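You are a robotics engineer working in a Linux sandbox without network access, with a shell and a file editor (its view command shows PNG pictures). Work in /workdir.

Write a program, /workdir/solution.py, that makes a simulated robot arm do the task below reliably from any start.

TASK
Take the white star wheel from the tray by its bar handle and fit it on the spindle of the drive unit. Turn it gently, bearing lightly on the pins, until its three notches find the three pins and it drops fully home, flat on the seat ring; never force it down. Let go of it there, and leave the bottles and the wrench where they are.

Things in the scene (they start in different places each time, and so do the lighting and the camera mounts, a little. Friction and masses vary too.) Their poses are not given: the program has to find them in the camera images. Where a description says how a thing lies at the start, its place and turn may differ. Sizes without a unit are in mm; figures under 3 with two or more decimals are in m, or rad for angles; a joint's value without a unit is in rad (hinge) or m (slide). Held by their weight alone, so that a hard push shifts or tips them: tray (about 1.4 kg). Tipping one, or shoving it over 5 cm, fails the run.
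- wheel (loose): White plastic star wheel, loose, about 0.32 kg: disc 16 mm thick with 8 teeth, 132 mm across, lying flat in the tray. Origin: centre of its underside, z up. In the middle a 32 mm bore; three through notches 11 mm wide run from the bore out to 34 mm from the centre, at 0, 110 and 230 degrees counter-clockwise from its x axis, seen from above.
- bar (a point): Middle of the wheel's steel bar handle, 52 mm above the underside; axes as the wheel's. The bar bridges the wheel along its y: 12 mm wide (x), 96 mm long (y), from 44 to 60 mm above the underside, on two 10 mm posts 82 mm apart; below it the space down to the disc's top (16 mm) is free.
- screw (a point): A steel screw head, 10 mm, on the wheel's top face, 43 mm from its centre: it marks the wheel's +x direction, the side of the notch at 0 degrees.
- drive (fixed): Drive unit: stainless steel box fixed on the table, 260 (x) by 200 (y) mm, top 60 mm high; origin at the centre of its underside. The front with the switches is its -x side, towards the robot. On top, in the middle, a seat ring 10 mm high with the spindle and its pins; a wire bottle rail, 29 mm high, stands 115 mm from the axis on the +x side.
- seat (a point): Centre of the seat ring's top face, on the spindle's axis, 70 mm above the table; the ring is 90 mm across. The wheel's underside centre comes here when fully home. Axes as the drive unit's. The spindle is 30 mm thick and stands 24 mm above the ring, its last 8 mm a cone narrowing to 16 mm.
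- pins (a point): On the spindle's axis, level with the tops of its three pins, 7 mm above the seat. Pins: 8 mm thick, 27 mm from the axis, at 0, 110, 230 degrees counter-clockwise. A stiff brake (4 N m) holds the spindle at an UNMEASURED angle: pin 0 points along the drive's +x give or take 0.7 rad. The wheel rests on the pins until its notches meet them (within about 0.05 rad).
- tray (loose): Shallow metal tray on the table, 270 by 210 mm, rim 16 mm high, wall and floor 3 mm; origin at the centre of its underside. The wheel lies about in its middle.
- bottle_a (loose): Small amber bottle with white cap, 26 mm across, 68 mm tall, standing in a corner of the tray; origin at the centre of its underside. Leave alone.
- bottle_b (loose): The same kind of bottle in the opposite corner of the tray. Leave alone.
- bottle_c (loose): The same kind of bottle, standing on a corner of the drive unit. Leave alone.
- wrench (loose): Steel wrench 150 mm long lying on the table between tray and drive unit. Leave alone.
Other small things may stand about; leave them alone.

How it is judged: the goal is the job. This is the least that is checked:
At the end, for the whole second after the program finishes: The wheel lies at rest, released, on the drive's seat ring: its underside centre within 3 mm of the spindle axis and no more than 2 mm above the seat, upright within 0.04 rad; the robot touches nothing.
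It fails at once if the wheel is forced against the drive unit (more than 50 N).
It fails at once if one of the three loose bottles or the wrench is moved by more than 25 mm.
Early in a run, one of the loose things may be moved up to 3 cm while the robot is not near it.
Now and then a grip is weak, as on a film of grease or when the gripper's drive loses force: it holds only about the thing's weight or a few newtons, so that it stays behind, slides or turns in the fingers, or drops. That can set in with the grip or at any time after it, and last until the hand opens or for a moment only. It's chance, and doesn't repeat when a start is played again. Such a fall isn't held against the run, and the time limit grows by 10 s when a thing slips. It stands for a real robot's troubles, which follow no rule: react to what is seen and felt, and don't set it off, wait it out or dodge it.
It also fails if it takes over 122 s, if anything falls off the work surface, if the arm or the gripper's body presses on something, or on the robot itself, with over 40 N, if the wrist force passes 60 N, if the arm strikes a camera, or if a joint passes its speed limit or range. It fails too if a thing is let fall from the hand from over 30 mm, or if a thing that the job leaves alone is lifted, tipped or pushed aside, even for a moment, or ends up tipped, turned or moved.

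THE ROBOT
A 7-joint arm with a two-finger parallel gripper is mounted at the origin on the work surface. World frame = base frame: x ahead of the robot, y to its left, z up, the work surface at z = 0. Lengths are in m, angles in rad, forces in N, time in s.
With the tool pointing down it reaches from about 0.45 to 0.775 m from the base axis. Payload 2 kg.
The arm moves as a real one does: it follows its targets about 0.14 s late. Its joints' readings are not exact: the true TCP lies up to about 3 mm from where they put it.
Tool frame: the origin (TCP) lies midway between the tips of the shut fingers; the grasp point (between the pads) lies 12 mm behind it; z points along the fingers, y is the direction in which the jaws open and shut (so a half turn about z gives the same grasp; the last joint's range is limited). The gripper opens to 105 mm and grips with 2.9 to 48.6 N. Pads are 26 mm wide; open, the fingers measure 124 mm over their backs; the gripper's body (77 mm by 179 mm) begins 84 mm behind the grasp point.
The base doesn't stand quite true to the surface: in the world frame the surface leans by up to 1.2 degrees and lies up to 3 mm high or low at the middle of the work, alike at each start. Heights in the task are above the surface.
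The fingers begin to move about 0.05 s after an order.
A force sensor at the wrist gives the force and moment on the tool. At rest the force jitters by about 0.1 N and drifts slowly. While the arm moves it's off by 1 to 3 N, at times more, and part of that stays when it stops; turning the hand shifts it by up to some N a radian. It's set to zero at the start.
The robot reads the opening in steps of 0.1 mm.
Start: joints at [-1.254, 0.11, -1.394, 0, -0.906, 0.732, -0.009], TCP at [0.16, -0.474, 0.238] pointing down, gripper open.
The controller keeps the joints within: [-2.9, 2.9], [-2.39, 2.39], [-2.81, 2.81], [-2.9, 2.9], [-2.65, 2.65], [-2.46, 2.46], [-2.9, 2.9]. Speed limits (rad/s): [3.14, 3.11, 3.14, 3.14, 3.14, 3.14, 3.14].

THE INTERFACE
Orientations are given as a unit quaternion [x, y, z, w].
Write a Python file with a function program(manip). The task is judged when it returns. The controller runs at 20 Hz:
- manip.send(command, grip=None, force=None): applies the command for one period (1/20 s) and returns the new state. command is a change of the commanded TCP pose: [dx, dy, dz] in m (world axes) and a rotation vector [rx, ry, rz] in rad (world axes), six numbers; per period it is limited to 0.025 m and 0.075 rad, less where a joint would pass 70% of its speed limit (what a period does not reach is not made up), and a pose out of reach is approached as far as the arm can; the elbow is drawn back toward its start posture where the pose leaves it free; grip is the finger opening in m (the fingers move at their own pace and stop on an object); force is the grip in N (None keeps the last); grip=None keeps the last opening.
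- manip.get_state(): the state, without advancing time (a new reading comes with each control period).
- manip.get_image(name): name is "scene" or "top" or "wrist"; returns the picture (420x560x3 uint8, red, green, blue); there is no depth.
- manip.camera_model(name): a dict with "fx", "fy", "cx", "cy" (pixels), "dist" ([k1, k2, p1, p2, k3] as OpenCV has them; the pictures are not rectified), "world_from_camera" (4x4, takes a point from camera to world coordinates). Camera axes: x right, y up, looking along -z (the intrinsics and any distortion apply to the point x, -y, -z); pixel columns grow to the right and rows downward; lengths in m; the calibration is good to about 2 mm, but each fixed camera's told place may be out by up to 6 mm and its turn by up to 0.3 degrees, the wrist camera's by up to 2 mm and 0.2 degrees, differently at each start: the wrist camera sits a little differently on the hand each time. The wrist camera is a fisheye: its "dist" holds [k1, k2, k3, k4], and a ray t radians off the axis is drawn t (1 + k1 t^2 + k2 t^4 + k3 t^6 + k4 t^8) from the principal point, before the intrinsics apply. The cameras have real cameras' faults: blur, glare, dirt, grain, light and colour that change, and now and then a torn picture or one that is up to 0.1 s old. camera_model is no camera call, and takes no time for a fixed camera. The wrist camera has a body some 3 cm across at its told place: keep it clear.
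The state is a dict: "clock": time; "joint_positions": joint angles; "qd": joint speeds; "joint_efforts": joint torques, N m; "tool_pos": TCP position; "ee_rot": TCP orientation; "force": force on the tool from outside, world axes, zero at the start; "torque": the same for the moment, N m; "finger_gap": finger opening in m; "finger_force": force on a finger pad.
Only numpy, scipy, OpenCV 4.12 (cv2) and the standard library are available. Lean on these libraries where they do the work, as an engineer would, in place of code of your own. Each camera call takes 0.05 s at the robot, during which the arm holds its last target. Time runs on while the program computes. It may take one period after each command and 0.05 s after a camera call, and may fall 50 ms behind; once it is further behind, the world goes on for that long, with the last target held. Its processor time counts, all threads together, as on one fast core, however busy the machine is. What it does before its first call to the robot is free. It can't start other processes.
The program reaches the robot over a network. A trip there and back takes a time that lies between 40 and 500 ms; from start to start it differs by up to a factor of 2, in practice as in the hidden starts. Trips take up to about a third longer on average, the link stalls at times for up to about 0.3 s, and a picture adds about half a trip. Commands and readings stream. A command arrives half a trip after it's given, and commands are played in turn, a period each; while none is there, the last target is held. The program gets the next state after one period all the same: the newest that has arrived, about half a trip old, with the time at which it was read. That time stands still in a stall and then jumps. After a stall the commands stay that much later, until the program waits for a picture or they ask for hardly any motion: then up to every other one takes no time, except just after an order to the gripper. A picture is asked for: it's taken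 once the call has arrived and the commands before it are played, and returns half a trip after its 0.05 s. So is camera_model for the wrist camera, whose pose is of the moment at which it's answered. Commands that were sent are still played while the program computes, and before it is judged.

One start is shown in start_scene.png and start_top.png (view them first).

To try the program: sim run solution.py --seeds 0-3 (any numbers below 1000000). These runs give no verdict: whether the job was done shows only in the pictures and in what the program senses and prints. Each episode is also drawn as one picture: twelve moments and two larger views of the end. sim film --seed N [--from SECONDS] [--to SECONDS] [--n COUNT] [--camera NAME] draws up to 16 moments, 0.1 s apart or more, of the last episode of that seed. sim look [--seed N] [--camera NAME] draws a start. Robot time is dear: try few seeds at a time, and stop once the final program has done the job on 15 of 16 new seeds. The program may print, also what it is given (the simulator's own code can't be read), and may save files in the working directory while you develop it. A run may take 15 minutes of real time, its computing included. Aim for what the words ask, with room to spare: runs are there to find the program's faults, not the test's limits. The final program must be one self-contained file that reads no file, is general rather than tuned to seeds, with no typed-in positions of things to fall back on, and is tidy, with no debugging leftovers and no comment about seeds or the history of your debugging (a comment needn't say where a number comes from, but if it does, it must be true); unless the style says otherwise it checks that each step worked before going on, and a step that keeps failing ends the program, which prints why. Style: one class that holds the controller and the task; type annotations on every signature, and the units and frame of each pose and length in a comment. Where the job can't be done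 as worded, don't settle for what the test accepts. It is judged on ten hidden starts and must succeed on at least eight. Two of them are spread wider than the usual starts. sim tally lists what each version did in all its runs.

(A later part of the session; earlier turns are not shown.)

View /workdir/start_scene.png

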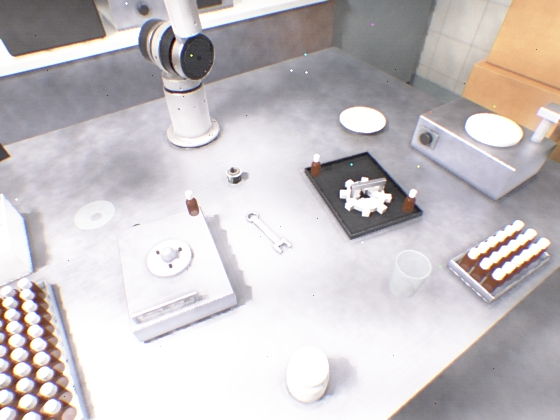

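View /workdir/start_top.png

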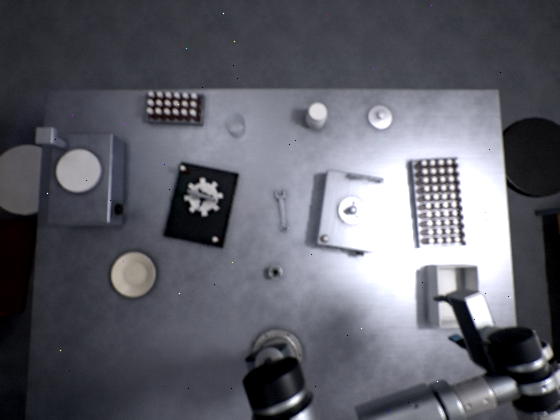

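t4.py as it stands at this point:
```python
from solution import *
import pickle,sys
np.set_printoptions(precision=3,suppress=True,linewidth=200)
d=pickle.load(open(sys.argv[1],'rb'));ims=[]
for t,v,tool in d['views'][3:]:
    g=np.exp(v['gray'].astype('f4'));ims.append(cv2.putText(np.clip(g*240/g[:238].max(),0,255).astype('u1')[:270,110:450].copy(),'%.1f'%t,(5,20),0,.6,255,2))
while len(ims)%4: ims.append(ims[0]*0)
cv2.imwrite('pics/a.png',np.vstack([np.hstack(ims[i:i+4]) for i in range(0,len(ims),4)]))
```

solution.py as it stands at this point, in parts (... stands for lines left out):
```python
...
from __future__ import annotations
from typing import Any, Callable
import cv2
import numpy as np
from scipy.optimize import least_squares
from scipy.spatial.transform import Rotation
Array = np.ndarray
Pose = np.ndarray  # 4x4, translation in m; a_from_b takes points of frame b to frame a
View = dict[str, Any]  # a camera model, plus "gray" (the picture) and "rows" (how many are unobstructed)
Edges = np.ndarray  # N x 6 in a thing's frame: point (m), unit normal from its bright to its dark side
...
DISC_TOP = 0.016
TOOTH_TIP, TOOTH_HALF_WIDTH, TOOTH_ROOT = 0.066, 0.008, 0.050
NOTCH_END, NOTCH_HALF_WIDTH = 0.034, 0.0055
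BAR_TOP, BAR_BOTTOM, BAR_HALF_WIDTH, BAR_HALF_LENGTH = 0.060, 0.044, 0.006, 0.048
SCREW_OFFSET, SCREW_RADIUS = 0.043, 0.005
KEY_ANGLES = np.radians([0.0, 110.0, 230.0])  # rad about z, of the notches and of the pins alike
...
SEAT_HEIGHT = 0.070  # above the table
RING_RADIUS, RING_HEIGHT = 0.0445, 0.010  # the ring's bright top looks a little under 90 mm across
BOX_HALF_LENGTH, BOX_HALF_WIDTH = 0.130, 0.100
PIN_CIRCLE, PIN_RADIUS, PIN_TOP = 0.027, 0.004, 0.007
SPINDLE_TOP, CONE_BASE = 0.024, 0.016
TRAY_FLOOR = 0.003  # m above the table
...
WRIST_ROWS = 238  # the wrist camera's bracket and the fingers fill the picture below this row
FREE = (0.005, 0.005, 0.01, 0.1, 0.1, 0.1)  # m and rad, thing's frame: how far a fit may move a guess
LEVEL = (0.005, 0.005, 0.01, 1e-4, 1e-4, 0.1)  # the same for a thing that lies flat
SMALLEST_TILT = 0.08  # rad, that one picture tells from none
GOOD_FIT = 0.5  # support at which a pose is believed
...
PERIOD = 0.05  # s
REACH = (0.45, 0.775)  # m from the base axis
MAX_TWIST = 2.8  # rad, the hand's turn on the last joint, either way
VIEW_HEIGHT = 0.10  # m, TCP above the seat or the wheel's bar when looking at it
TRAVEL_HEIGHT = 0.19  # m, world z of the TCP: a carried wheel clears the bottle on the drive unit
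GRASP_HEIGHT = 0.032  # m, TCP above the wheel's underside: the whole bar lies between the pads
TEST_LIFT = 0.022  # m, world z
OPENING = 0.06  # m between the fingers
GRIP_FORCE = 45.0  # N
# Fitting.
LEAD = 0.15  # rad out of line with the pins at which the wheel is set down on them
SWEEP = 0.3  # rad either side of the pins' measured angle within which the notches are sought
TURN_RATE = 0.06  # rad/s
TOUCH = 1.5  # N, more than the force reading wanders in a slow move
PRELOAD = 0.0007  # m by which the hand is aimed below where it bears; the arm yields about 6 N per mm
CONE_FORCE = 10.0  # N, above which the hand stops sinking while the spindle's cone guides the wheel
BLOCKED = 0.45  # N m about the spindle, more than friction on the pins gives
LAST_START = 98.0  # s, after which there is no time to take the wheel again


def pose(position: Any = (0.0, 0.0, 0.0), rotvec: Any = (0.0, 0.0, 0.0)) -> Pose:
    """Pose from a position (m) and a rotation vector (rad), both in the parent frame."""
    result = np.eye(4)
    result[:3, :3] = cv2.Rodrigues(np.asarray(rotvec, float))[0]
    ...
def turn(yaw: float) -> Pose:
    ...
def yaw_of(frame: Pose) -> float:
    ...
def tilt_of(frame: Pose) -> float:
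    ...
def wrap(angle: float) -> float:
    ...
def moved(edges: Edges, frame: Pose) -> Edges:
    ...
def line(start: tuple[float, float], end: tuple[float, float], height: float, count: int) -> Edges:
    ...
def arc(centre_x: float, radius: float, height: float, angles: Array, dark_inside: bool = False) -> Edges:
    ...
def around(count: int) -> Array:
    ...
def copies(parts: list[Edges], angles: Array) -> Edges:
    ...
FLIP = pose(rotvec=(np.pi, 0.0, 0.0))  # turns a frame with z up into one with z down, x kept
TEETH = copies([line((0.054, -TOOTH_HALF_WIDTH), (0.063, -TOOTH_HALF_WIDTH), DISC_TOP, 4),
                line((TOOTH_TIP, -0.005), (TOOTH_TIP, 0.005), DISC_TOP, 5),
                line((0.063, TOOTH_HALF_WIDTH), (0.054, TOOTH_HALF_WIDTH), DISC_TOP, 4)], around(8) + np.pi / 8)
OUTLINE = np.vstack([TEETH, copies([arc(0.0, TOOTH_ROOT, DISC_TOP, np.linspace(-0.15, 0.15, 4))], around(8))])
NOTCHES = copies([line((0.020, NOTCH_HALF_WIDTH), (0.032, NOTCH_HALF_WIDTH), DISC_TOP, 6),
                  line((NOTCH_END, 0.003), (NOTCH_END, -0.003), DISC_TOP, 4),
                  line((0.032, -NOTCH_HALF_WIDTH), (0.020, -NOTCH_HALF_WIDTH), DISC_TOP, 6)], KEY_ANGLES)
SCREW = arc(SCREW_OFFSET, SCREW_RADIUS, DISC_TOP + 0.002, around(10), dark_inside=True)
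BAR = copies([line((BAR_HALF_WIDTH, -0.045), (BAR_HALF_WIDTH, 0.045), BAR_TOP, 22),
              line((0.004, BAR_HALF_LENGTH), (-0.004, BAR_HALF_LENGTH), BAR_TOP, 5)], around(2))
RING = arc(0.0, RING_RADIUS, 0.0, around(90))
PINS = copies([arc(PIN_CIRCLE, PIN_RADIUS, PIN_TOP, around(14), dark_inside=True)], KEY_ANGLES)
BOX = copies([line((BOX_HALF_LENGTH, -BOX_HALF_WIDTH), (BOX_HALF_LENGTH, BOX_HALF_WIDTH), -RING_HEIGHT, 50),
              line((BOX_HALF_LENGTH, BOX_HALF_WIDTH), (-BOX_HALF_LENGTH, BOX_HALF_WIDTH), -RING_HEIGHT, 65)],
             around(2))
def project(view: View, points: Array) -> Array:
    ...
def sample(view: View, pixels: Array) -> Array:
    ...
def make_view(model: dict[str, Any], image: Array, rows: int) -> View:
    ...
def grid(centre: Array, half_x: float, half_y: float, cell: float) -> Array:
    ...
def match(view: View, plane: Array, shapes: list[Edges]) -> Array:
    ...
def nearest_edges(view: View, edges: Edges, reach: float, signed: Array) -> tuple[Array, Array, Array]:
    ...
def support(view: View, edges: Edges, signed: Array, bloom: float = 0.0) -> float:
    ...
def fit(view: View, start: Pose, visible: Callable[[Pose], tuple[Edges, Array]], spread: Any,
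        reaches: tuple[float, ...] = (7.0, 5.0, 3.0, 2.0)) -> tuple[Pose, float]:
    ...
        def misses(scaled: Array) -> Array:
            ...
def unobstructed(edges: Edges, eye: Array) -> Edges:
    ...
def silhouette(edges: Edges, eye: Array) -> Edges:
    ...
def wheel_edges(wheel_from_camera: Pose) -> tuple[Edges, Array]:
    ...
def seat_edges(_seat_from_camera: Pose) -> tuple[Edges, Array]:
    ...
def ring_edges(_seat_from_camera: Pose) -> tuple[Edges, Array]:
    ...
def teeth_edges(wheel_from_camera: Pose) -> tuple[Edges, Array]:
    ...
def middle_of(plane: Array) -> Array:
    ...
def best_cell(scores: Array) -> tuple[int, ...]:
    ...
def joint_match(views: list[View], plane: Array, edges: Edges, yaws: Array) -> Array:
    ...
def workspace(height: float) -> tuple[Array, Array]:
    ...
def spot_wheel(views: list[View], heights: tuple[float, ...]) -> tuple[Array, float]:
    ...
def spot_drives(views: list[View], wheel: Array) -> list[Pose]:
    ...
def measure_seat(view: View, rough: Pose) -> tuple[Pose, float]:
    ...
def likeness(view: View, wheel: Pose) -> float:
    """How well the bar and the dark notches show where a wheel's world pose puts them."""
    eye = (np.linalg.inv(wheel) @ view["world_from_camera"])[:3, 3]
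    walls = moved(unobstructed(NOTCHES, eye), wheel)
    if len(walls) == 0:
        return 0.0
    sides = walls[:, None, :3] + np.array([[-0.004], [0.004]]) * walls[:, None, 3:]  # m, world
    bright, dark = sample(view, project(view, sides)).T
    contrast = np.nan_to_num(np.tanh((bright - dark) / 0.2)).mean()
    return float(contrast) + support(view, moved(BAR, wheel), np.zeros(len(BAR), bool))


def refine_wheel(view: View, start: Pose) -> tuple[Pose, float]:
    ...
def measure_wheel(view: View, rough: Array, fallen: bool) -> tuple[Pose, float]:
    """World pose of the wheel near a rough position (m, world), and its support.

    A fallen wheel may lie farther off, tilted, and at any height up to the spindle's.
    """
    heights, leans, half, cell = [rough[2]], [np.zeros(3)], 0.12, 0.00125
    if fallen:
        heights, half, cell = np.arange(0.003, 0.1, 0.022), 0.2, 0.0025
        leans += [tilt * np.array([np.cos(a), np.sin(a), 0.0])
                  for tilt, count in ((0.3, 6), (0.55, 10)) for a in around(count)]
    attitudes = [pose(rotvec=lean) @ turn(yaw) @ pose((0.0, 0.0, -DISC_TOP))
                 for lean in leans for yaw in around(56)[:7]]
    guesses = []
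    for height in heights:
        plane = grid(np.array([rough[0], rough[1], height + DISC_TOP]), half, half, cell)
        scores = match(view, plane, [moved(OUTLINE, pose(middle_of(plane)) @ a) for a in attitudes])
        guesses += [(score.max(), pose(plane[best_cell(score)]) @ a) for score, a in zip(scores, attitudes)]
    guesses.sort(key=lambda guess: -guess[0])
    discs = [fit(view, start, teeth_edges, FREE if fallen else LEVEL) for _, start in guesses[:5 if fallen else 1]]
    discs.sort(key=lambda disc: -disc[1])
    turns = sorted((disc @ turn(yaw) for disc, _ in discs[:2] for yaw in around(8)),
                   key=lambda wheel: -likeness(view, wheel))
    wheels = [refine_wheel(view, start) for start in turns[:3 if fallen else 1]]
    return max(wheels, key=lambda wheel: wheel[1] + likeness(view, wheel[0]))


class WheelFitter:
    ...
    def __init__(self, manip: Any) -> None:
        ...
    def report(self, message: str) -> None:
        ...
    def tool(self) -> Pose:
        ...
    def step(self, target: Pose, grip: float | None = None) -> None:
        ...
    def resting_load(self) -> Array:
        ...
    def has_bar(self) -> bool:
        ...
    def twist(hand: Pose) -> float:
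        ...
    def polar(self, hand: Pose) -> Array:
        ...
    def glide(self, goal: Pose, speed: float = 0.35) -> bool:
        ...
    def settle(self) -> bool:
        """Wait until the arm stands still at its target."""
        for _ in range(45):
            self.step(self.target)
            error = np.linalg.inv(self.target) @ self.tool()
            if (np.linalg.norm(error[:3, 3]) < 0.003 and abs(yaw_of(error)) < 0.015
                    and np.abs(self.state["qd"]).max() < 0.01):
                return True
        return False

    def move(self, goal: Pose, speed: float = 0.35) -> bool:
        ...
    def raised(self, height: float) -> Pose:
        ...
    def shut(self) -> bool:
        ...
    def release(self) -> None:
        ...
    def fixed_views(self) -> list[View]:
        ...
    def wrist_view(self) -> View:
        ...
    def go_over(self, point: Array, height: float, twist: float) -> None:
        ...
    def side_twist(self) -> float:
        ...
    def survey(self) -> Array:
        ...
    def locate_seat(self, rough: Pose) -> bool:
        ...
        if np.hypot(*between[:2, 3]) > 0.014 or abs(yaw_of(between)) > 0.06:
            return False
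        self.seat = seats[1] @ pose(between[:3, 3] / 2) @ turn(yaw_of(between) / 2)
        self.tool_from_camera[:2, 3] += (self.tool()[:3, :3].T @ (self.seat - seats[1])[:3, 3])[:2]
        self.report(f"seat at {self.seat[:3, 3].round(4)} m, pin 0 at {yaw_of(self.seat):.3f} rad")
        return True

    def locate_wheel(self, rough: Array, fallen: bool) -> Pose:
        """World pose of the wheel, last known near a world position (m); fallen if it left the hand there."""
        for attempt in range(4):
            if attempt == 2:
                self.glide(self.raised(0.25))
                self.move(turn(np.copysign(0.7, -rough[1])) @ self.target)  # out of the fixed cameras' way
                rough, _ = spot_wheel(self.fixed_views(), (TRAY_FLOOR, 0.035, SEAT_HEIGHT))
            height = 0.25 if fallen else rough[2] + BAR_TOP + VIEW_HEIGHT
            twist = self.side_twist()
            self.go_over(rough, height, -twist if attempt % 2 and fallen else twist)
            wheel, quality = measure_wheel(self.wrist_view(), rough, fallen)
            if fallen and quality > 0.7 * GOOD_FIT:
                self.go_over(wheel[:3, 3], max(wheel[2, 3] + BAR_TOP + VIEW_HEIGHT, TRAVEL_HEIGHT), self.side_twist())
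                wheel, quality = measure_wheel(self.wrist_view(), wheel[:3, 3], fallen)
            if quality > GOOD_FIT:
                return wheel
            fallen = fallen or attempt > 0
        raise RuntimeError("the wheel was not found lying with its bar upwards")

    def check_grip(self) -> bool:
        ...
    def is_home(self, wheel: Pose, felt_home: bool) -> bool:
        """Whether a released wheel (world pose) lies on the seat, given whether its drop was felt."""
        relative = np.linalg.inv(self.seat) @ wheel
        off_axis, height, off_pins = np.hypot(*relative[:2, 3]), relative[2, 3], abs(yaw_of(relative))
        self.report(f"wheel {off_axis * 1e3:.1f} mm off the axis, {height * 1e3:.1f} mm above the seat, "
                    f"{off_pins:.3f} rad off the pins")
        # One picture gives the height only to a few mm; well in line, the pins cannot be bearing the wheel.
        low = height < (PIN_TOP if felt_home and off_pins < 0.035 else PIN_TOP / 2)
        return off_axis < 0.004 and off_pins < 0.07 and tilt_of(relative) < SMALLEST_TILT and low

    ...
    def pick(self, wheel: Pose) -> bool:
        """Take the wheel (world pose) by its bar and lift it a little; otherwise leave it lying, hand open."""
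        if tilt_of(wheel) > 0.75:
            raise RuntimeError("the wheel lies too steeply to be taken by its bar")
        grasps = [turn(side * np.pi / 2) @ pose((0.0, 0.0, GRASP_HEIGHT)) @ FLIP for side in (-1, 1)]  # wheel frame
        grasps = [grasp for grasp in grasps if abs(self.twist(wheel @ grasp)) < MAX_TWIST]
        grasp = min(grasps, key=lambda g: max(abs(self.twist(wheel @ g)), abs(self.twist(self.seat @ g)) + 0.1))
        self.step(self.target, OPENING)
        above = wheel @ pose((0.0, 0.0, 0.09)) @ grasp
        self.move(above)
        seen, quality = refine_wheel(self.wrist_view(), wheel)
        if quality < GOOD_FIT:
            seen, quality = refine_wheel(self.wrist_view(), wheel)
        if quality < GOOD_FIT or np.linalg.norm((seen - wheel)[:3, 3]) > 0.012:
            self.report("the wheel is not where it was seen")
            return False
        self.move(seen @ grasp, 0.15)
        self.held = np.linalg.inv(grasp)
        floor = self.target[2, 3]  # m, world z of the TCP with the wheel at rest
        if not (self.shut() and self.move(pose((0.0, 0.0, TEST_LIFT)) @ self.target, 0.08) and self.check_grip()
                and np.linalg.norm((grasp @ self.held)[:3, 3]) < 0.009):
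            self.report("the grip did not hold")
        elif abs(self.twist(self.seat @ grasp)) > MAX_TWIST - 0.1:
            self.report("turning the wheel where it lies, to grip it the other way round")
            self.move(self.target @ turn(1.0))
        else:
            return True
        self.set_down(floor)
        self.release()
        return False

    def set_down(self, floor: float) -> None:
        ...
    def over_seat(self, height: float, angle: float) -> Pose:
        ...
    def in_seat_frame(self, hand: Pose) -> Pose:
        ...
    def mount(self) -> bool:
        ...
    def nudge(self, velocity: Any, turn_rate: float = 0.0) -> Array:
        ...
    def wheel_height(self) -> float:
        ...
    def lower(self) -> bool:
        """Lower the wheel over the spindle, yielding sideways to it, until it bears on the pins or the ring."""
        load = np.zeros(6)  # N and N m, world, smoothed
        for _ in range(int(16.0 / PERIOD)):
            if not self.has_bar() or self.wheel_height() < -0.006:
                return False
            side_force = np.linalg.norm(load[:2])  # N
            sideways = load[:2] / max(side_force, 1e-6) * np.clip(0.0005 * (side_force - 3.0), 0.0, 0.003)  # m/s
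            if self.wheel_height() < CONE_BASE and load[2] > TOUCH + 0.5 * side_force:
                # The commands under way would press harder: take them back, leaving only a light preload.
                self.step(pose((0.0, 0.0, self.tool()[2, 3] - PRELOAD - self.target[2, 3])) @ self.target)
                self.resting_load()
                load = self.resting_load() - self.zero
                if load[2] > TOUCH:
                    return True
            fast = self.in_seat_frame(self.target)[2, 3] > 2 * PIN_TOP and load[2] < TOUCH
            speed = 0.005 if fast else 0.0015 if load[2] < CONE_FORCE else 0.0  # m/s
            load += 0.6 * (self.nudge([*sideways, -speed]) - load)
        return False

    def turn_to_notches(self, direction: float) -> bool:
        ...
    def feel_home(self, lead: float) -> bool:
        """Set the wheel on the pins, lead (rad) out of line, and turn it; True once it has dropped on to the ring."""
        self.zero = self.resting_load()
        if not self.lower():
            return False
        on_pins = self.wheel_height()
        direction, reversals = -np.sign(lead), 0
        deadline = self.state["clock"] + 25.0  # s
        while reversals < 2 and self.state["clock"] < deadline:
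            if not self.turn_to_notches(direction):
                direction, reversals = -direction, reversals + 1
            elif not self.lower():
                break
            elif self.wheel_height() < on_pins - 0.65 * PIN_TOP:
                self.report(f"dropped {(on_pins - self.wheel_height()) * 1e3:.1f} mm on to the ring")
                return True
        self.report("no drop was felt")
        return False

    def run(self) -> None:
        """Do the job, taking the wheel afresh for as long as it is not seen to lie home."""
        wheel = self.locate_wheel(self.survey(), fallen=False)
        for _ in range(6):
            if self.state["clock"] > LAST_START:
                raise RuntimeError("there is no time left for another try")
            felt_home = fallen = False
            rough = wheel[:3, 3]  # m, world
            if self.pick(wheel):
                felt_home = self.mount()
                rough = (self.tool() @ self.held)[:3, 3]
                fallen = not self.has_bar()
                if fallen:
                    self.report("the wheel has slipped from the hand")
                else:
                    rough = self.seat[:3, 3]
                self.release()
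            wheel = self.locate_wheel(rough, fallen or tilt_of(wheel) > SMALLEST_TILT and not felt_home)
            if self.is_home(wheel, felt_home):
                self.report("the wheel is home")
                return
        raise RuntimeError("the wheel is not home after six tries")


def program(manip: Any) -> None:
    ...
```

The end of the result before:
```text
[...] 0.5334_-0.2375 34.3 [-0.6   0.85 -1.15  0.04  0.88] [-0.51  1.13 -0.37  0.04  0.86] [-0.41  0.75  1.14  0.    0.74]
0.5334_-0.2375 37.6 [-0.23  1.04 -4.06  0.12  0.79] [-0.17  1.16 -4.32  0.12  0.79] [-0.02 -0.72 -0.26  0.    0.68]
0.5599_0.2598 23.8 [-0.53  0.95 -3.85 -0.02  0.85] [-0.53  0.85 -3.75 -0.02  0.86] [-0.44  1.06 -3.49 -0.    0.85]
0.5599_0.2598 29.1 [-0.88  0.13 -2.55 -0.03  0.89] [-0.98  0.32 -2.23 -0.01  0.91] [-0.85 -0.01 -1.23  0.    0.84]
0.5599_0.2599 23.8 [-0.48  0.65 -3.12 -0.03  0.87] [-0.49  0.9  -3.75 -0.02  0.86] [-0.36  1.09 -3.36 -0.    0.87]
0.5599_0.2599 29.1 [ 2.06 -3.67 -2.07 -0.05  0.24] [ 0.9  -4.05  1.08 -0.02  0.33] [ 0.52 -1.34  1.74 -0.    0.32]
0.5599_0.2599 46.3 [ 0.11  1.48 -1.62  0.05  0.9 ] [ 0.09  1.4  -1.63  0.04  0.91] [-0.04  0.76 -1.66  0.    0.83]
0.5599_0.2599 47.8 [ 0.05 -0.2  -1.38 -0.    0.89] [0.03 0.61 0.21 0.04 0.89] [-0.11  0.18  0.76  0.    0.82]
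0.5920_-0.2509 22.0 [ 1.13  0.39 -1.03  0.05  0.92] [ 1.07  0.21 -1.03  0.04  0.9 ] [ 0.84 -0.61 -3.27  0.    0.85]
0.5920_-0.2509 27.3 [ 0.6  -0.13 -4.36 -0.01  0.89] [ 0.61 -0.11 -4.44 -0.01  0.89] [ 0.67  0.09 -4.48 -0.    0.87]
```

```bash
cd /workdir; sed -i 's/on_pins - 0.65 \* PIN_TOP/on_pins - 0.55 * PIN_TOP/' task.py; cat vis.py task.py > solution.py
cat > hook.py <<'E'
    class M:
        n=-1;weak=False
        def __getattr__(s,k): return getattr(real,k)
        def send(s,c,grip=None,force=None):
            y=a.seat[1,3];mode,kind=MODES[min(MODES,key=lambda k:abs(k-y))]
            if kind=='twist' and y!=0: globals()['MAX_TWIST']=2.2
            if s.n<0 and a.carrying:
                W=a.in_seat_frame(a.tool());d=np.hypot(*W[:2,3])
                if mode(d,W[2,3],a):
                    a.report('INJECT '+kind);s.n=0
                    if kind=='weak': s.weak=True;s.n=99
                    if kind=='lost':
                        lw=a.locate_wheel;a.locate_wheel=lambda r,f:(setattr(a,'locate_wheel',lw),lw(np.array([.55,.33,.1]),f))[1]
            if grip and grip>.03: s.weak=False
            if s.weak: force=2.9
            if 0<=s.n<=12:
                s.n+=1;grip=.022 if s.n<=12 else 0.0
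            return real.send(c,grip,force)
    real=manip;manip=M()
E
. ./mk.sh; mk '{-.2375:(lambda d,z,a:d<.42,"lost"),.2557:(lambda d,z,a:d<.235,"drop"),-.1724:(lambda d,z,a:d<.01 and z<.012,"weak"),.2598:(lambda d,z,a:True,"weak"),-.2509:(lambda d,z,a:False,"twist")}'; sim run run_inj.py --seeds 6-10
```

```text
seed 6: ran (54.61 s, 7.72 s of it while the program computed)
  peaks (forces smoothed over 0.04 s; joint_speed as a share of its limit): {'wrist_N': 5.2, 'joint_speed': 0.6}
  printed:
      5.0 s   seat [ 0.5349 -0.2375  0.0684] -0.557 (drive -0.09) q=0.94
      9.8 s   seat [ 0.5319 -0.2375  0.0686] -0.560 (drive -0.09) q=0.93
      9.8 s  seat at [ 0.5334 -0.2375  0.0685] m, pin 0 at -0.558 rad
     13.4 s   wheel [0.5694 0.2958 0.0037] 0.591 tilt 0.00 q=0.88 like=1.65 opp=0.31 False
     18.5 s  grip True [-0.      1.107  -0.0197] 0.00 F=45.0
     20.7 s  INJECT lost
     21.1 s  the wheel has slipped from the hand
     25.4 s   wheel [0.5764 0.3135 0.0935] 0.247 tilt 0.21 q=0.49 like=0.64 opp=0.45 True
     28.5 s   wheel [0.569  0.3225 0.0808] -1.834 tilt 0.53 q=0.52 like=0.56 opp=0.57 True
     28.5 s  wheel 561.1 mm off the axis, 12.3 mm above the seat, 1.276 rad off the pins
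     34.7 s  the wheel is not where it was seen
     38.0 s   wheel [0.559  0.3216 0.072 ] -2.566 tilt 0.53 q=0.54 like=0.74 opp=0.55 True
     41.1 s   wheel [0.5539 0.2949 0.1002] -1.257 tilt 0.49 q=0.54 like=0.82 opp=0.57 True
     41.1 s  wheel 532.8 mm off the axis, 31.7 mm above the seat, 0.699 rad off the pins
    Stopped the arm cannot reach [0.608 0.315 0.208]
    /workdir/data/r_0.5334_-0.2375.pkl
seed 7: ran (113.02 s, 18.21 s of it while the program computed)
  peaks (forces smoothed over 0.04 s; joint_speed as a share of its limit): {'wrist_N': 4.19, 'joint_speed': 0.69}
  printed:
      7.3 s   seat [0.5032 0.2579 0.0665] -0.198 (drive -0.18) q=0.94
     12.2 s   seat [0.4999 0.2536 0.0667] -0.199 (drive -0.18) q=0.93
     12.2 s  seat at [0.5016 0.2558 0.0666] m, pin 0 at -0.198 rad
     15.2 s   wheel [ 0.4793 -0.1728  0.0016] -1.152 tilt 0.00 q=0.90 like=1.76 opp=0.79 False
     21.1 s  grip True [-0.     -0.3162 -2.7329] 0.00 F=45.0
     23.4 s  INJECT drop
     23.7 s  the wheel has slipped from the hand
     27.2 s   wheel [0.4361 0.0001 0.0119] -0.024 tilt 0.73 q=0.66 like=0.98 opp=0.33 True
     30.8 s   wheel [0.4472 0.0073 0.0382] 1.709 tilt 0.67 q=0.63 like=0.95 opp=0.27 True
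     30.8 s  wheel 254.4 mm off the axis, -28.4 mm above the seat, 1.908 rad off the pins
     41.5 s  the grip did not hold
     48.8 s   wheel [0.4471 0.0063 0.0351] 1.706 tilt 0.66 q=0.63 like=1.04 opp=0.32 True
     52.1 s   wheel [0.4477 0.0064 0.0331] 1.707 tilt 0.66 q=0.59 like=1.07 opp=0.38 True
     52.1 s  wheel 255.1 mm off the axis, -33.5 mm above the seat, 1.906 rad off the pins
     61.0 s  the wheel is not where it was seen
     64.7 s   wheel [0.4475 0.0063 0.0344] 1.704 tilt 0.66 q=0.63 like=1.08 opp=0.35 True
     67.9 s   wheel [0.4474 0.0064 0.0338] 1.703 tilt 0.65 q=0.62 like=1.11 opp=0.36 True
     67.9 s  wheel 255.1 mm off the axis, -32.8 mm above the seat, 1.902 rad off the pins
     78.8 s  the grip did not hold
     86.1 s   wheel [0.447  0.0063 0.0347] 1.705 tilt 0.66 q=0.63 like=1.07 opp=0.33 True
     89.2 s   wheel [0.4474 0.0065 0.0341] 1.704 tilt 0.66 q=0.60 like=1.07 opp=0.37 True
     89.2 s  wheel 255.1 mm off the axis, -32.6 mm above the seat, 1.902 rad off the pins
     99.4 s  the grip did not hold
    106.7 s   wheel [0.4473 0.0062 0.0347] 1.706 tilt 0.66 q=0.63 like=1.05 opp=0.33 True
    109.9 s   wheel [0.448  0.0065 0.0333] 1.708 tilt 0.66 q=0.58 like=1.10 opp=0.41 True
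    109.9 s  wheel 254.9 mm off the axis, -33.4 mm above the seat, 1.906 rad off the pins
    Stopped there is no time left for another try
    /workdir/data/r_0.5016_0.2558.pkl
seed 8: ran (49.83 s, 0.96 s of it while the program computed)
  peaks (forces smoothed over 0.04 s; joint_speed as a share of its limit): {'wrist_N': 5.31, 'joint_speed': 0.43}
  printed:
      6.0 s   seat [ 0.5064 -0.1721  0.0675] 0.151 (drive 0.18) q=0.93
     11.0 s   seat [ 0.5015 -0.1729  0.0668] 0.149 (drive 0.18) q=0.94
     11.0 s  seat at [ 0.504  -0.1725  0.0671] m, pin 0 at 0.150 rad
     13.8 s   wheel [0.597  0.1391 0.0034] -0.148 tilt 0.00 q=0.85 like=1.62 opp=0.88 False
     23.4 s  grip True [ 0.      0.9261 -2.7621] 0.00 F=44.9
     27.5 s  grip True [-0.      0.508  -1.1611] 0.00 F=44.9
     34.0 s  INJECT weak
     44.4 s  dropped 6.9 mm on to the ring
     44.4 s  feel 15.9s peakFz 6.2 lat 2.6 Mz 0.04 end [-0.3463 -0.4404  2.1865] 0.012 twist -1.08
     48.2 s   wheel [ 0.5041 -0.1734  0.0688] 0.160 tilt 0.00 q=0.86 like=1.62 opp=0.39 False
     48.2 s  wheel 1.0 mm off the axis, 1.7 mm above the seat, 0.009 rad off the pins
     48.2 s  the wheel is home
    /workdir/data/r_0.5040_-0.1725.pkl
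seed 9: ran (50.93 s, 0.98 s of it while the program computed)
  peaks (forces smoothed over 0.04 s; joint_speed as a share of its limit): {'wrist_N': 5.47, 'joint_speed': 0.42}
  printed:
      8.0 s   seat [0.5605 0.2605 0.0677] 0.092 (drive 0.18) q=0.88
     13.0 s   seat [0.5592 0.2593 0.0679] 0.089 (drive 0.18) q=0.90
     13.0 s  seat at [0.5599 0.2599 0.0678] m, pin 0 at 0.091 rad
     16.8 s   wheel [ 0.5522 -0.3116  0.004 ] 1.312 tilt 0.00 q=0.87 like=1.67 opp=0.80 False
     22.1 s  INJECT weak
     23.6 s  grip True [-0.      0.9449 -3.9768] 0.00 F=2.9
     28.8 s  grip True [ 0.     -0.0954 -0.6378] 0.00 F=2.9
     45.9 s  dropped 6.9 mm on to the ring
     45.9 s  feel 16.1s peakFz 7.2 lat 2.5 Mz 0.03 end [-0.1792 -0.6441  2.2202] 0.009 twist -1.90
     49.4 s   wheel [0.5601 0.26   0.0692] 0.098 tilt 0.00 q=0.76 like=1.48 opp=0.77 False
     49.4 s  wheel 0.2 mm off the axis, 1.4 mm above the seat, 0.007 rad off the pins
     49.4 s  the wheel is home
    /workdir/data/r_0.5599_0.2599.pkl
seed 10: ran (70.26 s, 1.07 s of it while the program computed)
  peaks (forces smoothed over 0.04 s; joint_speed as a share of its limit): {'wrist_N': 7.86, 'joint_speed': 0.42}
  printed:
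      6.3 s   seat [ 0.5957 -0.2504  0.0677] 0.390 (drive -0.22) q=0.96
     11.4 s   seat [ 0.588  -0.2518  0.0677] 0.387 (drive -0.22) q=0.96
     11.4 s  seat at [ 0.5919 -0.2511  0.0677] m, pin 0 at 0.388 rad
     14.4 s   wheel [0.5387 0.1532 0.0005] -1.511 tilt 0.00 q=0.86 like=1.55 opp=0.93 False
     22.0 s  grip True [-0.     -0.5202 -3.105 ] 0.00 F=45.0
     22.0 s  turning the wheel where it lies, to grip it the other way round
     31.4 s   wheel [0.5391 0.1528 0.0018] -2.513 tilt 0.00 q=0.82 like=1.50 opp=0.59 False
     31.4 s  wheel 407.4 mm off the axis, -65.9 mm above the seat, 2.901 rad off the pins
     40.8 s  grip True [ 0.     -0.4078 -3.9389] 0.00 F=45.0
     47.1 s  grip True [ 0.      0.8317 -1.7939] 0.00 F=45.0
     64.6 s  dropped 6.3 mm on to the ring
     64.6 s  feel 16.4s peakFz 9.7 lat 4.7 Mz 0.05 end [-0.4484 -0.4456  1.8209] 0.027 twist -0.75
     68.7 s   wheel [ 0.5929 -0.2523  0.0697] 0.415 tilt 0.00 q=0.84 like=1.52 opp=0.63 False
     68.7 s  wheel 1.6 mm off the axis, 1.9 mm above the seat, 0.027 rad off the pins
     68.7 s  the wheel is home
    /workdir/data/r_0.5919_-0.2511.pkl
seed 6 drawn, picture: /workdir/pics/film_35_6.png
seed 7 drawn, picture: /workdir/pics/film_35_7.png
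seed 8 drawn, picture: /workdir/pics/film_35_8.png
seed 9 drawn, picture: /workdir/pics/film_35_9.png
seed 10 drawn, picture: /workdir/pics/film_35_10.png
5 run
```

```bash
cd /workdir; python3 t4.py data/r_0.5016_0.2558.pkl
```

View /workdir/pics/a.png

View /workdir/pics/film_35_7.png

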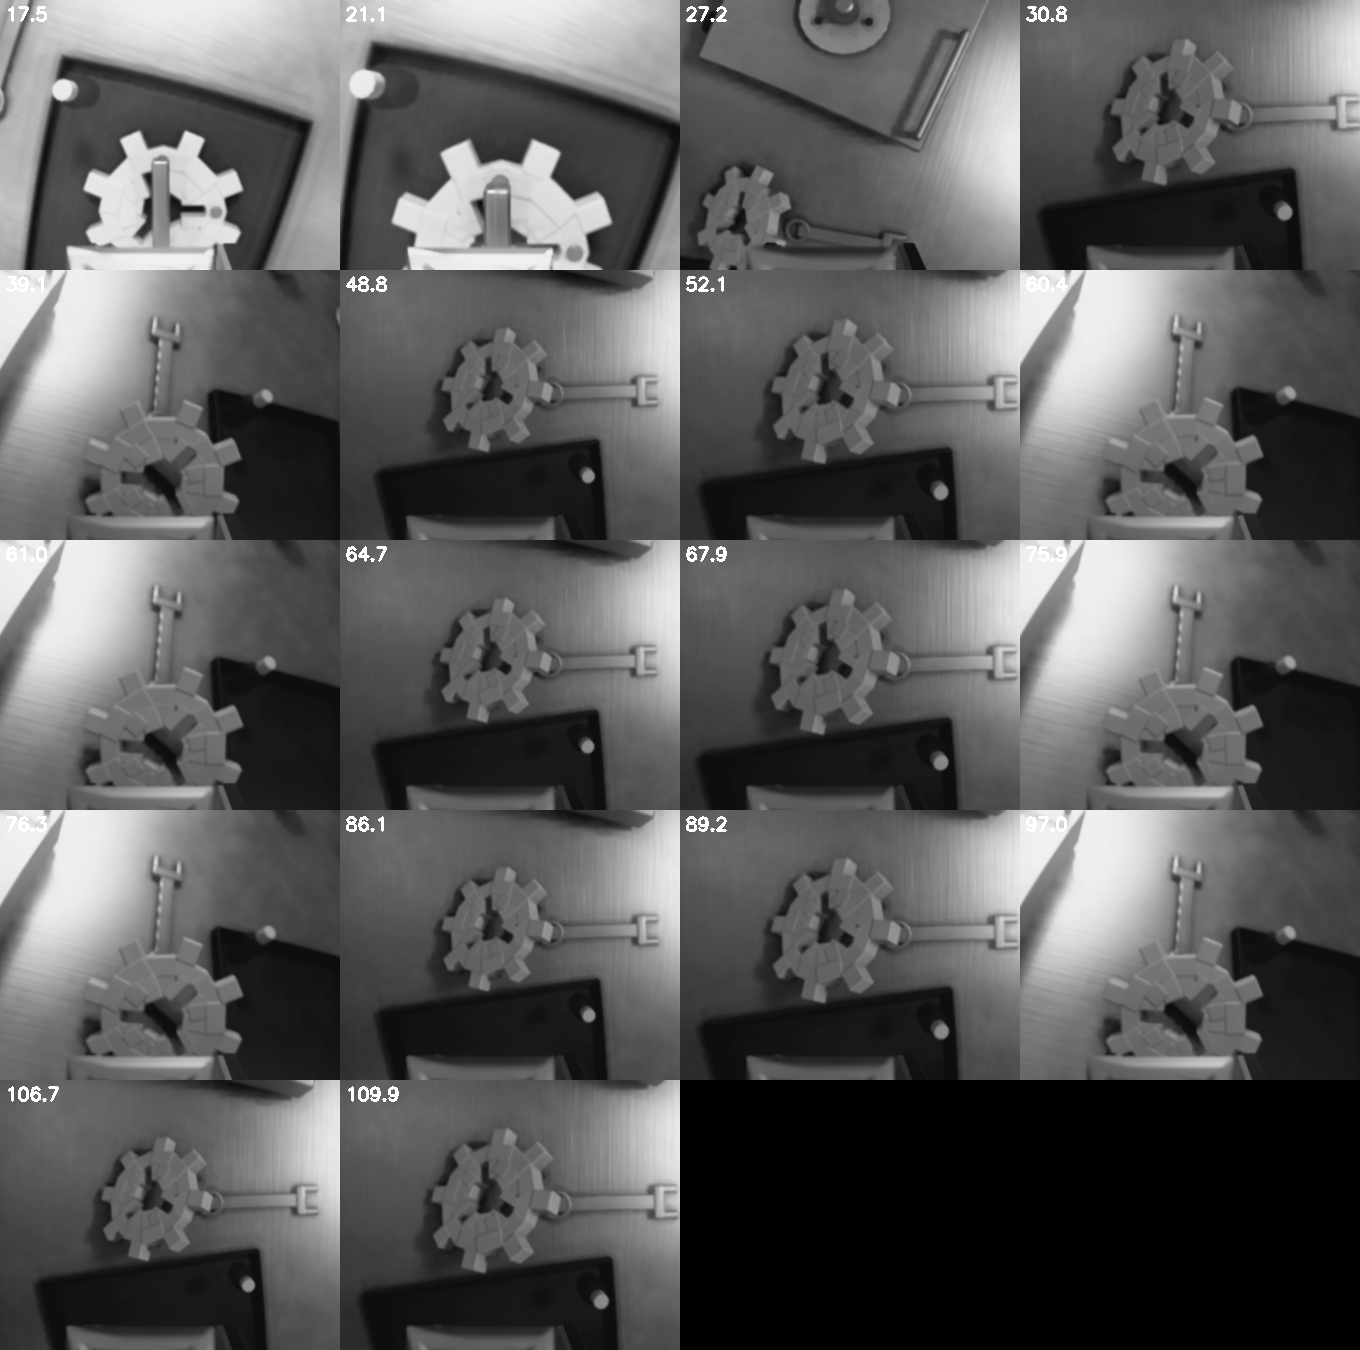

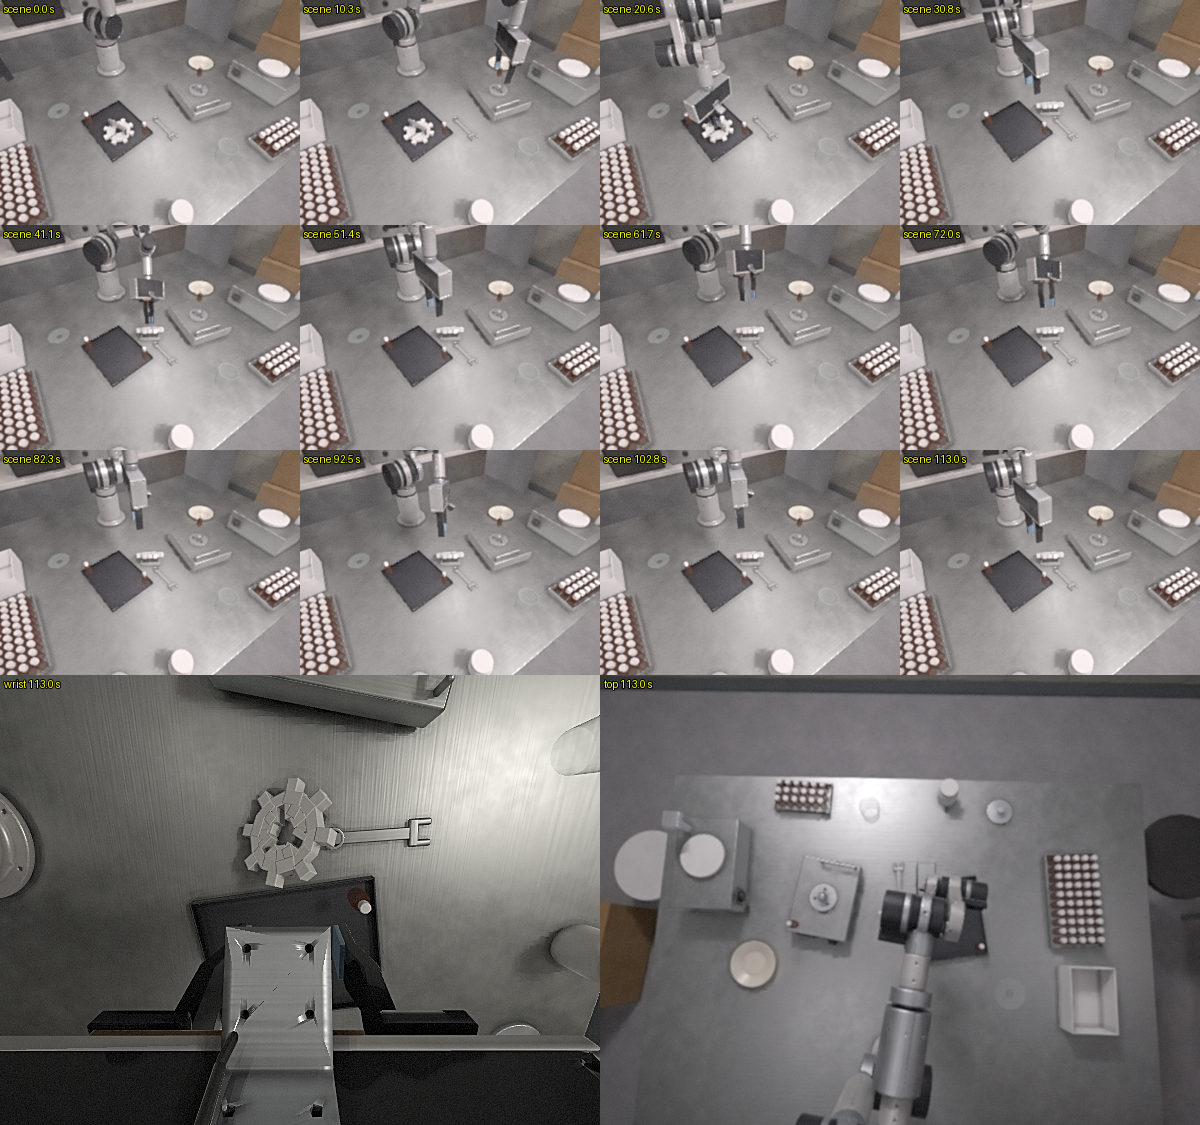

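```bash
cd /workdir; python3 - <<'E'
def sub(s,a,b):
    assert s.count(a)==1,a
    return s.replace(a,b)
s=open('vis.py').read()
s=sub(s,'''    return max(wheels, key=lambda wheel: wheel[1] + likeness(view, wheel[0]))
''','''    wheel, quality = max(wheels, key=lambda found: found[1] + likeness(view, found[0]))
    if fallen:  # teeth alone also fit an overturned wheel, so the bar and the notches must show as well
        quality = min(quality, likeness(view, wheel) - 0.7)
    return wheel, quality
''')
s=sub(s,'"""How well the bar and the dark notches show where','"""How well (up to 2) the bar and the dark notches show where')
s=sub(s,"BLOCKED = 0.45","BLOCKED = 0.3")
s=sub(s,"LAST_START = 98.0","LAST_START = 84.0")
open('vis.py','w').write(s)
s=open('task.py').read()
s=sub(s,"quality > 0.7 * GOOD_FIT","quality > GOOD_FIT / 2")
s=sub(s,'''        """Wait until the arm stands still at its target."""
        for _ in range(45):
            self.step(self.target)
            error = np.linalg.inv(self.target) @ self.tool()
            if (np.linalg.norm(error[:3, 3]) < 0.003 and abs(yaw_of(error)) < 0.015
                    and np.abs(self.state["qd"]).max() < 0.01):
                return True
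        return False
''','''        """Wait until the arm stands still at its target, or at least as near as joint friction lets it."""
        for _ in range(45):
            self.step(self.target)
            error = np.linalg.inv(self.target) @ self.tool()
            distance, angle = np.linalg.norm(error[:3, 3]), Rotation.from_matrix(error[:3, :3]).magnitude()
            if distance < 0.003 and angle < 0.015 and np.abs(self.state["qd"]).max() < 0.01:
                return True
        return distance < 0.006 and angle < 0.03
''')
s=sub(s,"off_pins < 0.035","off_pins < 0.04")
s=sub(s,'''        if not (self.shut() and self.move(pose((0.0, 0.0, TEST_LIFT)) @ self.target, 0.08) and self.check_grip()
                and np.linalg.norm((grasp @ self.held)[:3, 3]) < 0.009):
''','''        lifted = self.shut() and self.move(pose((0.0, 0.0, TEST_LIFT)) @ self.target, 0.08) and self.check_grip()
        slide = np.linalg.norm((grasp @ self.held)[:3, 3])  # m
        if not lifted or slide > 0.0075 or self.state["finger_force"] < GRIP_FORCE / 2:
''')
s=sub(s,'''        for _ in range(int(16.0 / PERIOD)):
            if not self.has_bar() or self.wheel_height() < -0.006:
''','''        stuck = 0.0  # s spent held up above the pins
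        for _ in range(int(16.0 / PERIOD)):
            stuck += PERIOD if load[2] > CONE_FORCE else 0.0
            if not self.has_bar() or self.wheel_height() < -0.006 or stuck > 3.0:
''')
s=sub(s,'''            wheel = self.locate_wheel(rough, fallen or tilt_of(wheel) > SMALLEST_TILT and not felt_home)
''','''            wheel = self.locate_wheel(rough, fallen)
''')
s=sub(s,'''            felt_home = fallen = False
''','''            felt_home = False
            fallen = tilt_of(wheel) > SMALLEST_TILT
''')
open('task.py','w').write(s)
E
cat vis.py task.py > solution.py; . ./mk.sh; mk '{-.2375:(lambda d,z,a:d<.42,"lost"),.2557:(lambda d,z,a:d<.235,"drop")}'; sim run run_inj.py --seeds 6-7
```

```text
seed 6: ran (78.53 s, 8.69 s of it while the program computed)
  peaks (forces smoothed over 0.04 s; joint_speed as a share of its limit): {'wrist_N': 7.23, 'joint_speed': 0.42}
  printed:
      5.0 s   seat [ 0.5349 -0.2375  0.0684] -0.557 (drive -0.09) q=0.94
      9.8 s   seat [ 0.5319 -0.2375  0.0686] -0.559 (drive -0.09) q=0.93
      9.8 s  seat at [ 0.5334 -0.2375  0.0685] m, pin 0 at -0.558 rad
     13.4 s   wheel [0.5694 0.2958 0.0038] 0.591 tilt 0.00 q=0.88 like=1.65 opp=0.31 False
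     18.5 s  grip True [-0.      1.0224 -0.1372] 0.00 F=45.0
     20.7 s  INJECT lost
     21.1 s  the wheel has slipped from the hand
     25.3 s   wheel [0.532  0.3183 0.0856] -1.400 tilt 0.41 q=-0.07 like=0.63 opp=0.42 True
     32.0 s   wheel [0.5399 0.3231 0.1137] -1.868 tilt 0.65 q=-0.00 like=0.70 opp=0.55 True
     39.0 s   wheel [ 0.6421 -0.0457  0.0003] -0.036 tilt 0.00 q=0.86 like=1.56 opp=0.36 True
     42.2 s   wheel [ 0.6421 -0.0457  0.0004] -0.036 tilt 0.00 q=0.86 like=1.59 opp=0.45 True
     42.2 s  wheel 220.4 mm off the axis, -68.1 mm above the seat, 0.522 rad off the pins
     52.4 s  grip True [ 0.      0.3029 -0.7046] 0.00 F=45.0
     55.7 s  grip True [0.     0.2258 0.9835] 0.00 F=45.0
     73.9 s  dropped 6.9 mm on to the ring
     73.9 s  feel 17.1s peakFz 7.5 lat 4.6 Mz 0.05 end [ 0.1841 -0.088   1.2875] 0.003 twist 1.44
     77.1 s   wheel [ 0.5334 -0.2383  0.0691] -0.556 tilt 0.00 q=0.83 like=1.58 opp=0.32 False
     77.1 s  wheel 0.8 mm off the axis, 0.6 mm above the seat, 0.002 rad off the pins
     77.1 s  the wheel is home
    /workdir/data/r_0.5334_-0.2375.pkl
seed 7: ran (62.04 s, 13.7 s of it while the program computed)
  peaks (forces smoothed over 0.04 s; joint_speed as a share of its limit): {'wrist_N': 4.21, 'joint_speed': 0.43}
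  printed:
      7.3 s   seat [0.5032 0.2579 0.0665] -0.199 (drive -0.18) q=0.94
     12.2 s   seat [0.4999 0.2535 0.0666] -0.198 (drive -0.18) q=0.93
     12.2 s  seat at [0.5016 0.2557 0.0666] m, pin 0 at -0.198 rad
     15.2 s   wheel [ 0.4793 -0.1727  0.0016] -1.152 tilt 0.00 q=0.90 like=1.76 opp=0.80 False
     21.2 s  grip True [-0.     -0.3048 -2.6141] 0.00 F=45.0
     23.5 s  INJECT drop
     23.9 s  the wheel has slipped from the hand
     27.3 s   wheel [0.463  0.0014 0.0189] -2.703 tilt 0.69 q=-0.07 like=0.63 opp=0.40 True
     34.0 s   wheel [ 0.4352 -0.0013 -0.0033] 2.033 tilt 0.51 q=0.52 like=1.22 opp=0.44 True
     37.4 s   wheel [0.452  0.0054 0.0404] 2.019 tilt 0.67 q=0.42 like=1.12 opp=0.31 True
     45.2 s   wheel [0.4526 0.0063 0.0353] 2.019 tilt 0.65 q=0.58 like=1.28 opp=0.44 True
     48.4 s   wheel [0.4523 0.0058 0.0392] 2.019 tilt 0.66 q=0.43 like=1.13 opp=0.30 True
     55.7 s   wheel [0.4522 0.0046 0.0339] 2.017 tilt 0.65 q=0.55 like=1.25 opp=0.44 True
     58.9 s   wheel [0.4516 0.0049 0.0323] 2.016 tilt 0.64 q=0.49 like=1.19 opp=0.42 True
    Stopped the wheel was not found lying with its bar upwards
    /workdir/data/r_0.5016_0.2557.pkl
seed 6 drawn, picture: /workdir/pics/film_37_6.png
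seed 7 drawn, picture: /workdir/pics/film_37_7.png
2 run
```

```bash
cd /workdir; sed -i 's/likeness(view, wheel) - 0.7)/likeness(view, wheel) - 0.8)/' vis.py; cat vis.py task.py > solution.py; awk 'length>120' solution.py; python3 -m pyflakes solution.py 2>&1 | head; sim run solution.py --seeds 100-107
```

```text
seed 100: ran (52.17 s, 0.98 s of it while the program computed)
  peaks (forces smoothed over 0.04 s; joint_speed as a share of its limit): {'wrist_N': 10.0, 'joint_speed': 0.43}
  printed:
     11.2 s  seat at [ 0.575  -0.2122  0.0686] m, pin 0 at -0.675 rad
     46.9 s  dropped 6.4 mm on to the ring
     50.6 s  wheel 0.6 mm off the axis, 0.2 mm above the seat, 0.018 rad off the pins
     50.6 s  the wheel is home
seed 101: ran (53.11 s, 1.12 s of it while the program computed)
  peaks (forces smoothed over 0.04 s; joint_speed as a share of its limit): {'wrist_N': 7.0, 'joint_speed': 0.43}
  printed:
     13.4 s  seat at [0.5007 0.2606 0.0665] m, pin 0 at -0.296 rad
     47.5 s  dropped 6.5 mm on to the ring
     51.5 s  wheel 0.1 mm off the axis, 1.7 mm above the seat, 0.001 rad off the pins
     51.5 s  the wheel is home
seed 102: ran (48.23 s, 1.11 s of it while the program computed)
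  peaks (forces smoothed over 0.04 s; joint_speed as a share of its limit): {'wrist_N': 9.02, 'joint_speed': 0.42}
  printed:
     10.4 s  seat at [ 0.4806 -0.2128  0.0645] m, pin 0 at -0.451 rad
     43.2 s  dropped 6.8 mm on to the ring
     46.6 s  wheel 1.4 mm off the axis, 2.1 mm above the seat, 0.003 rad off the pins
     46.6 s  the wheel is home
seed 103: ran (47.28 s, 1.02 s of it while the program computed)
  peaks (forces smoothed over 0.04 s; joint_speed as a share of its limit): {'wrist_N': 4.26, 'joint_speed': 0.43}
  printed:
     12.4 s  seat at [0.5794 0.1788 0.0678] m, pin 0 at 0.139 rad
     42.6 s  dropped 6.5 mm on to the ring
     45.8 s  wheel 0.8 mm off the axis, 0.9 mm above the seat, 0.014 rad off the pins
     45.8 s  the wheel is home
seed 104: ran (48.13 s, 0.93 s of it while the program computed)
  peaks (forces smoothed over 0.04 s; joint_speed as a share of its limit): {'wrist_N': 7.11, 'joint_speed': 0.42}
  printed:
     10.2 s  seat at [ 0.5756 -0.2026  0.0695] m, pin 0 at 0.202 rad
     43.2 s  dropped 6.6 mm on to the ring
     46.6 s  wheel 0.5 mm off the axis, 0.9 mm above the seat, 0.040 rad off the pins
     46.6 s  the wheel is home
seed 105: ran (57.63 s, 1.16 s of it while the program computed)
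  peaks (forces smoothed over 0.04 s; joint_speed as a share of its limit): {'wrist_N': 29.81, 'joint_speed': 0.43}
  printed:
     10.6 s  seat at [ 0.5477 -0.1728  0.0688] m, pin 0 at -0.266 rad
     21.9 s  the grip did not hold
     25.3 s  wheel 324.1 mm off the axis, -67.2 mm above the seat, 0.556 rad off the pins
     53.0 s  dropped 6.6 mm on to the ring
     56.1 s  wheel 0.3 mm off the axis, 0.2 mm above the seat, 0.001 rad off the pins
     56.1 s  the wheel is home
seed 106: ran (49.37 s, 1.0 s of it while the program computed)
  peaks (forces smoothed over 0.04 s; joint_speed as a share of its limit): {'wrist_N': 7.17, 'joint_speed': 0.42}
  printed:
     13.0 s  seat at [0.5944 0.1822 0.068 ] m, pin 0 at -0.596 rad
     43.7 s  dropped 6.7 mm on to the ring
     47.8 s  wheel 0.5 mm off the axis, 1.9 mm above the seat, 0.002 rad off the pins
     47.8 s  the wheel is home
seed 107: ran (49.56 s, 0.96 s of it while the program computed)
  peaks (forces smoothed over 0.04 s; joint_speed as a share of its limit): {'wrist_N': 4.52, 'joint_speed': 0.43}
  printed:
     10.9 s  seat at [ 0.549  -0.2236  0.0664] m, pin 0 at 0.560 rad
     43.9 s  dropped 6.5 mm on to the ring
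     48.0 s  wheel 1.0 mm off the axis, 1.3 mm above the seat, 0.007 rad off the pins
     48.0 s  the wheel is home
seed 100 drawn, picture: /workdir/pics/film_45_100.png
seed 101 drawn, picture: /workdir/pics/film_45_101.png
seed 102 drawn, picture: /workdir/pics/film_45_102.png
seed 103 drawn, picture: /workdir/pics/film_45_103.png
seed 104 drawn, picture: /workdir/pics/film_45_104.png
seed 105 drawn, picture: /workdir/pics/film_45_105.png
seed 106 drawn, picture: /workdir/pics/film_45_106.png
seed 107 drawn, picture: /workdir/pics/film_45_107.png
8 run
```

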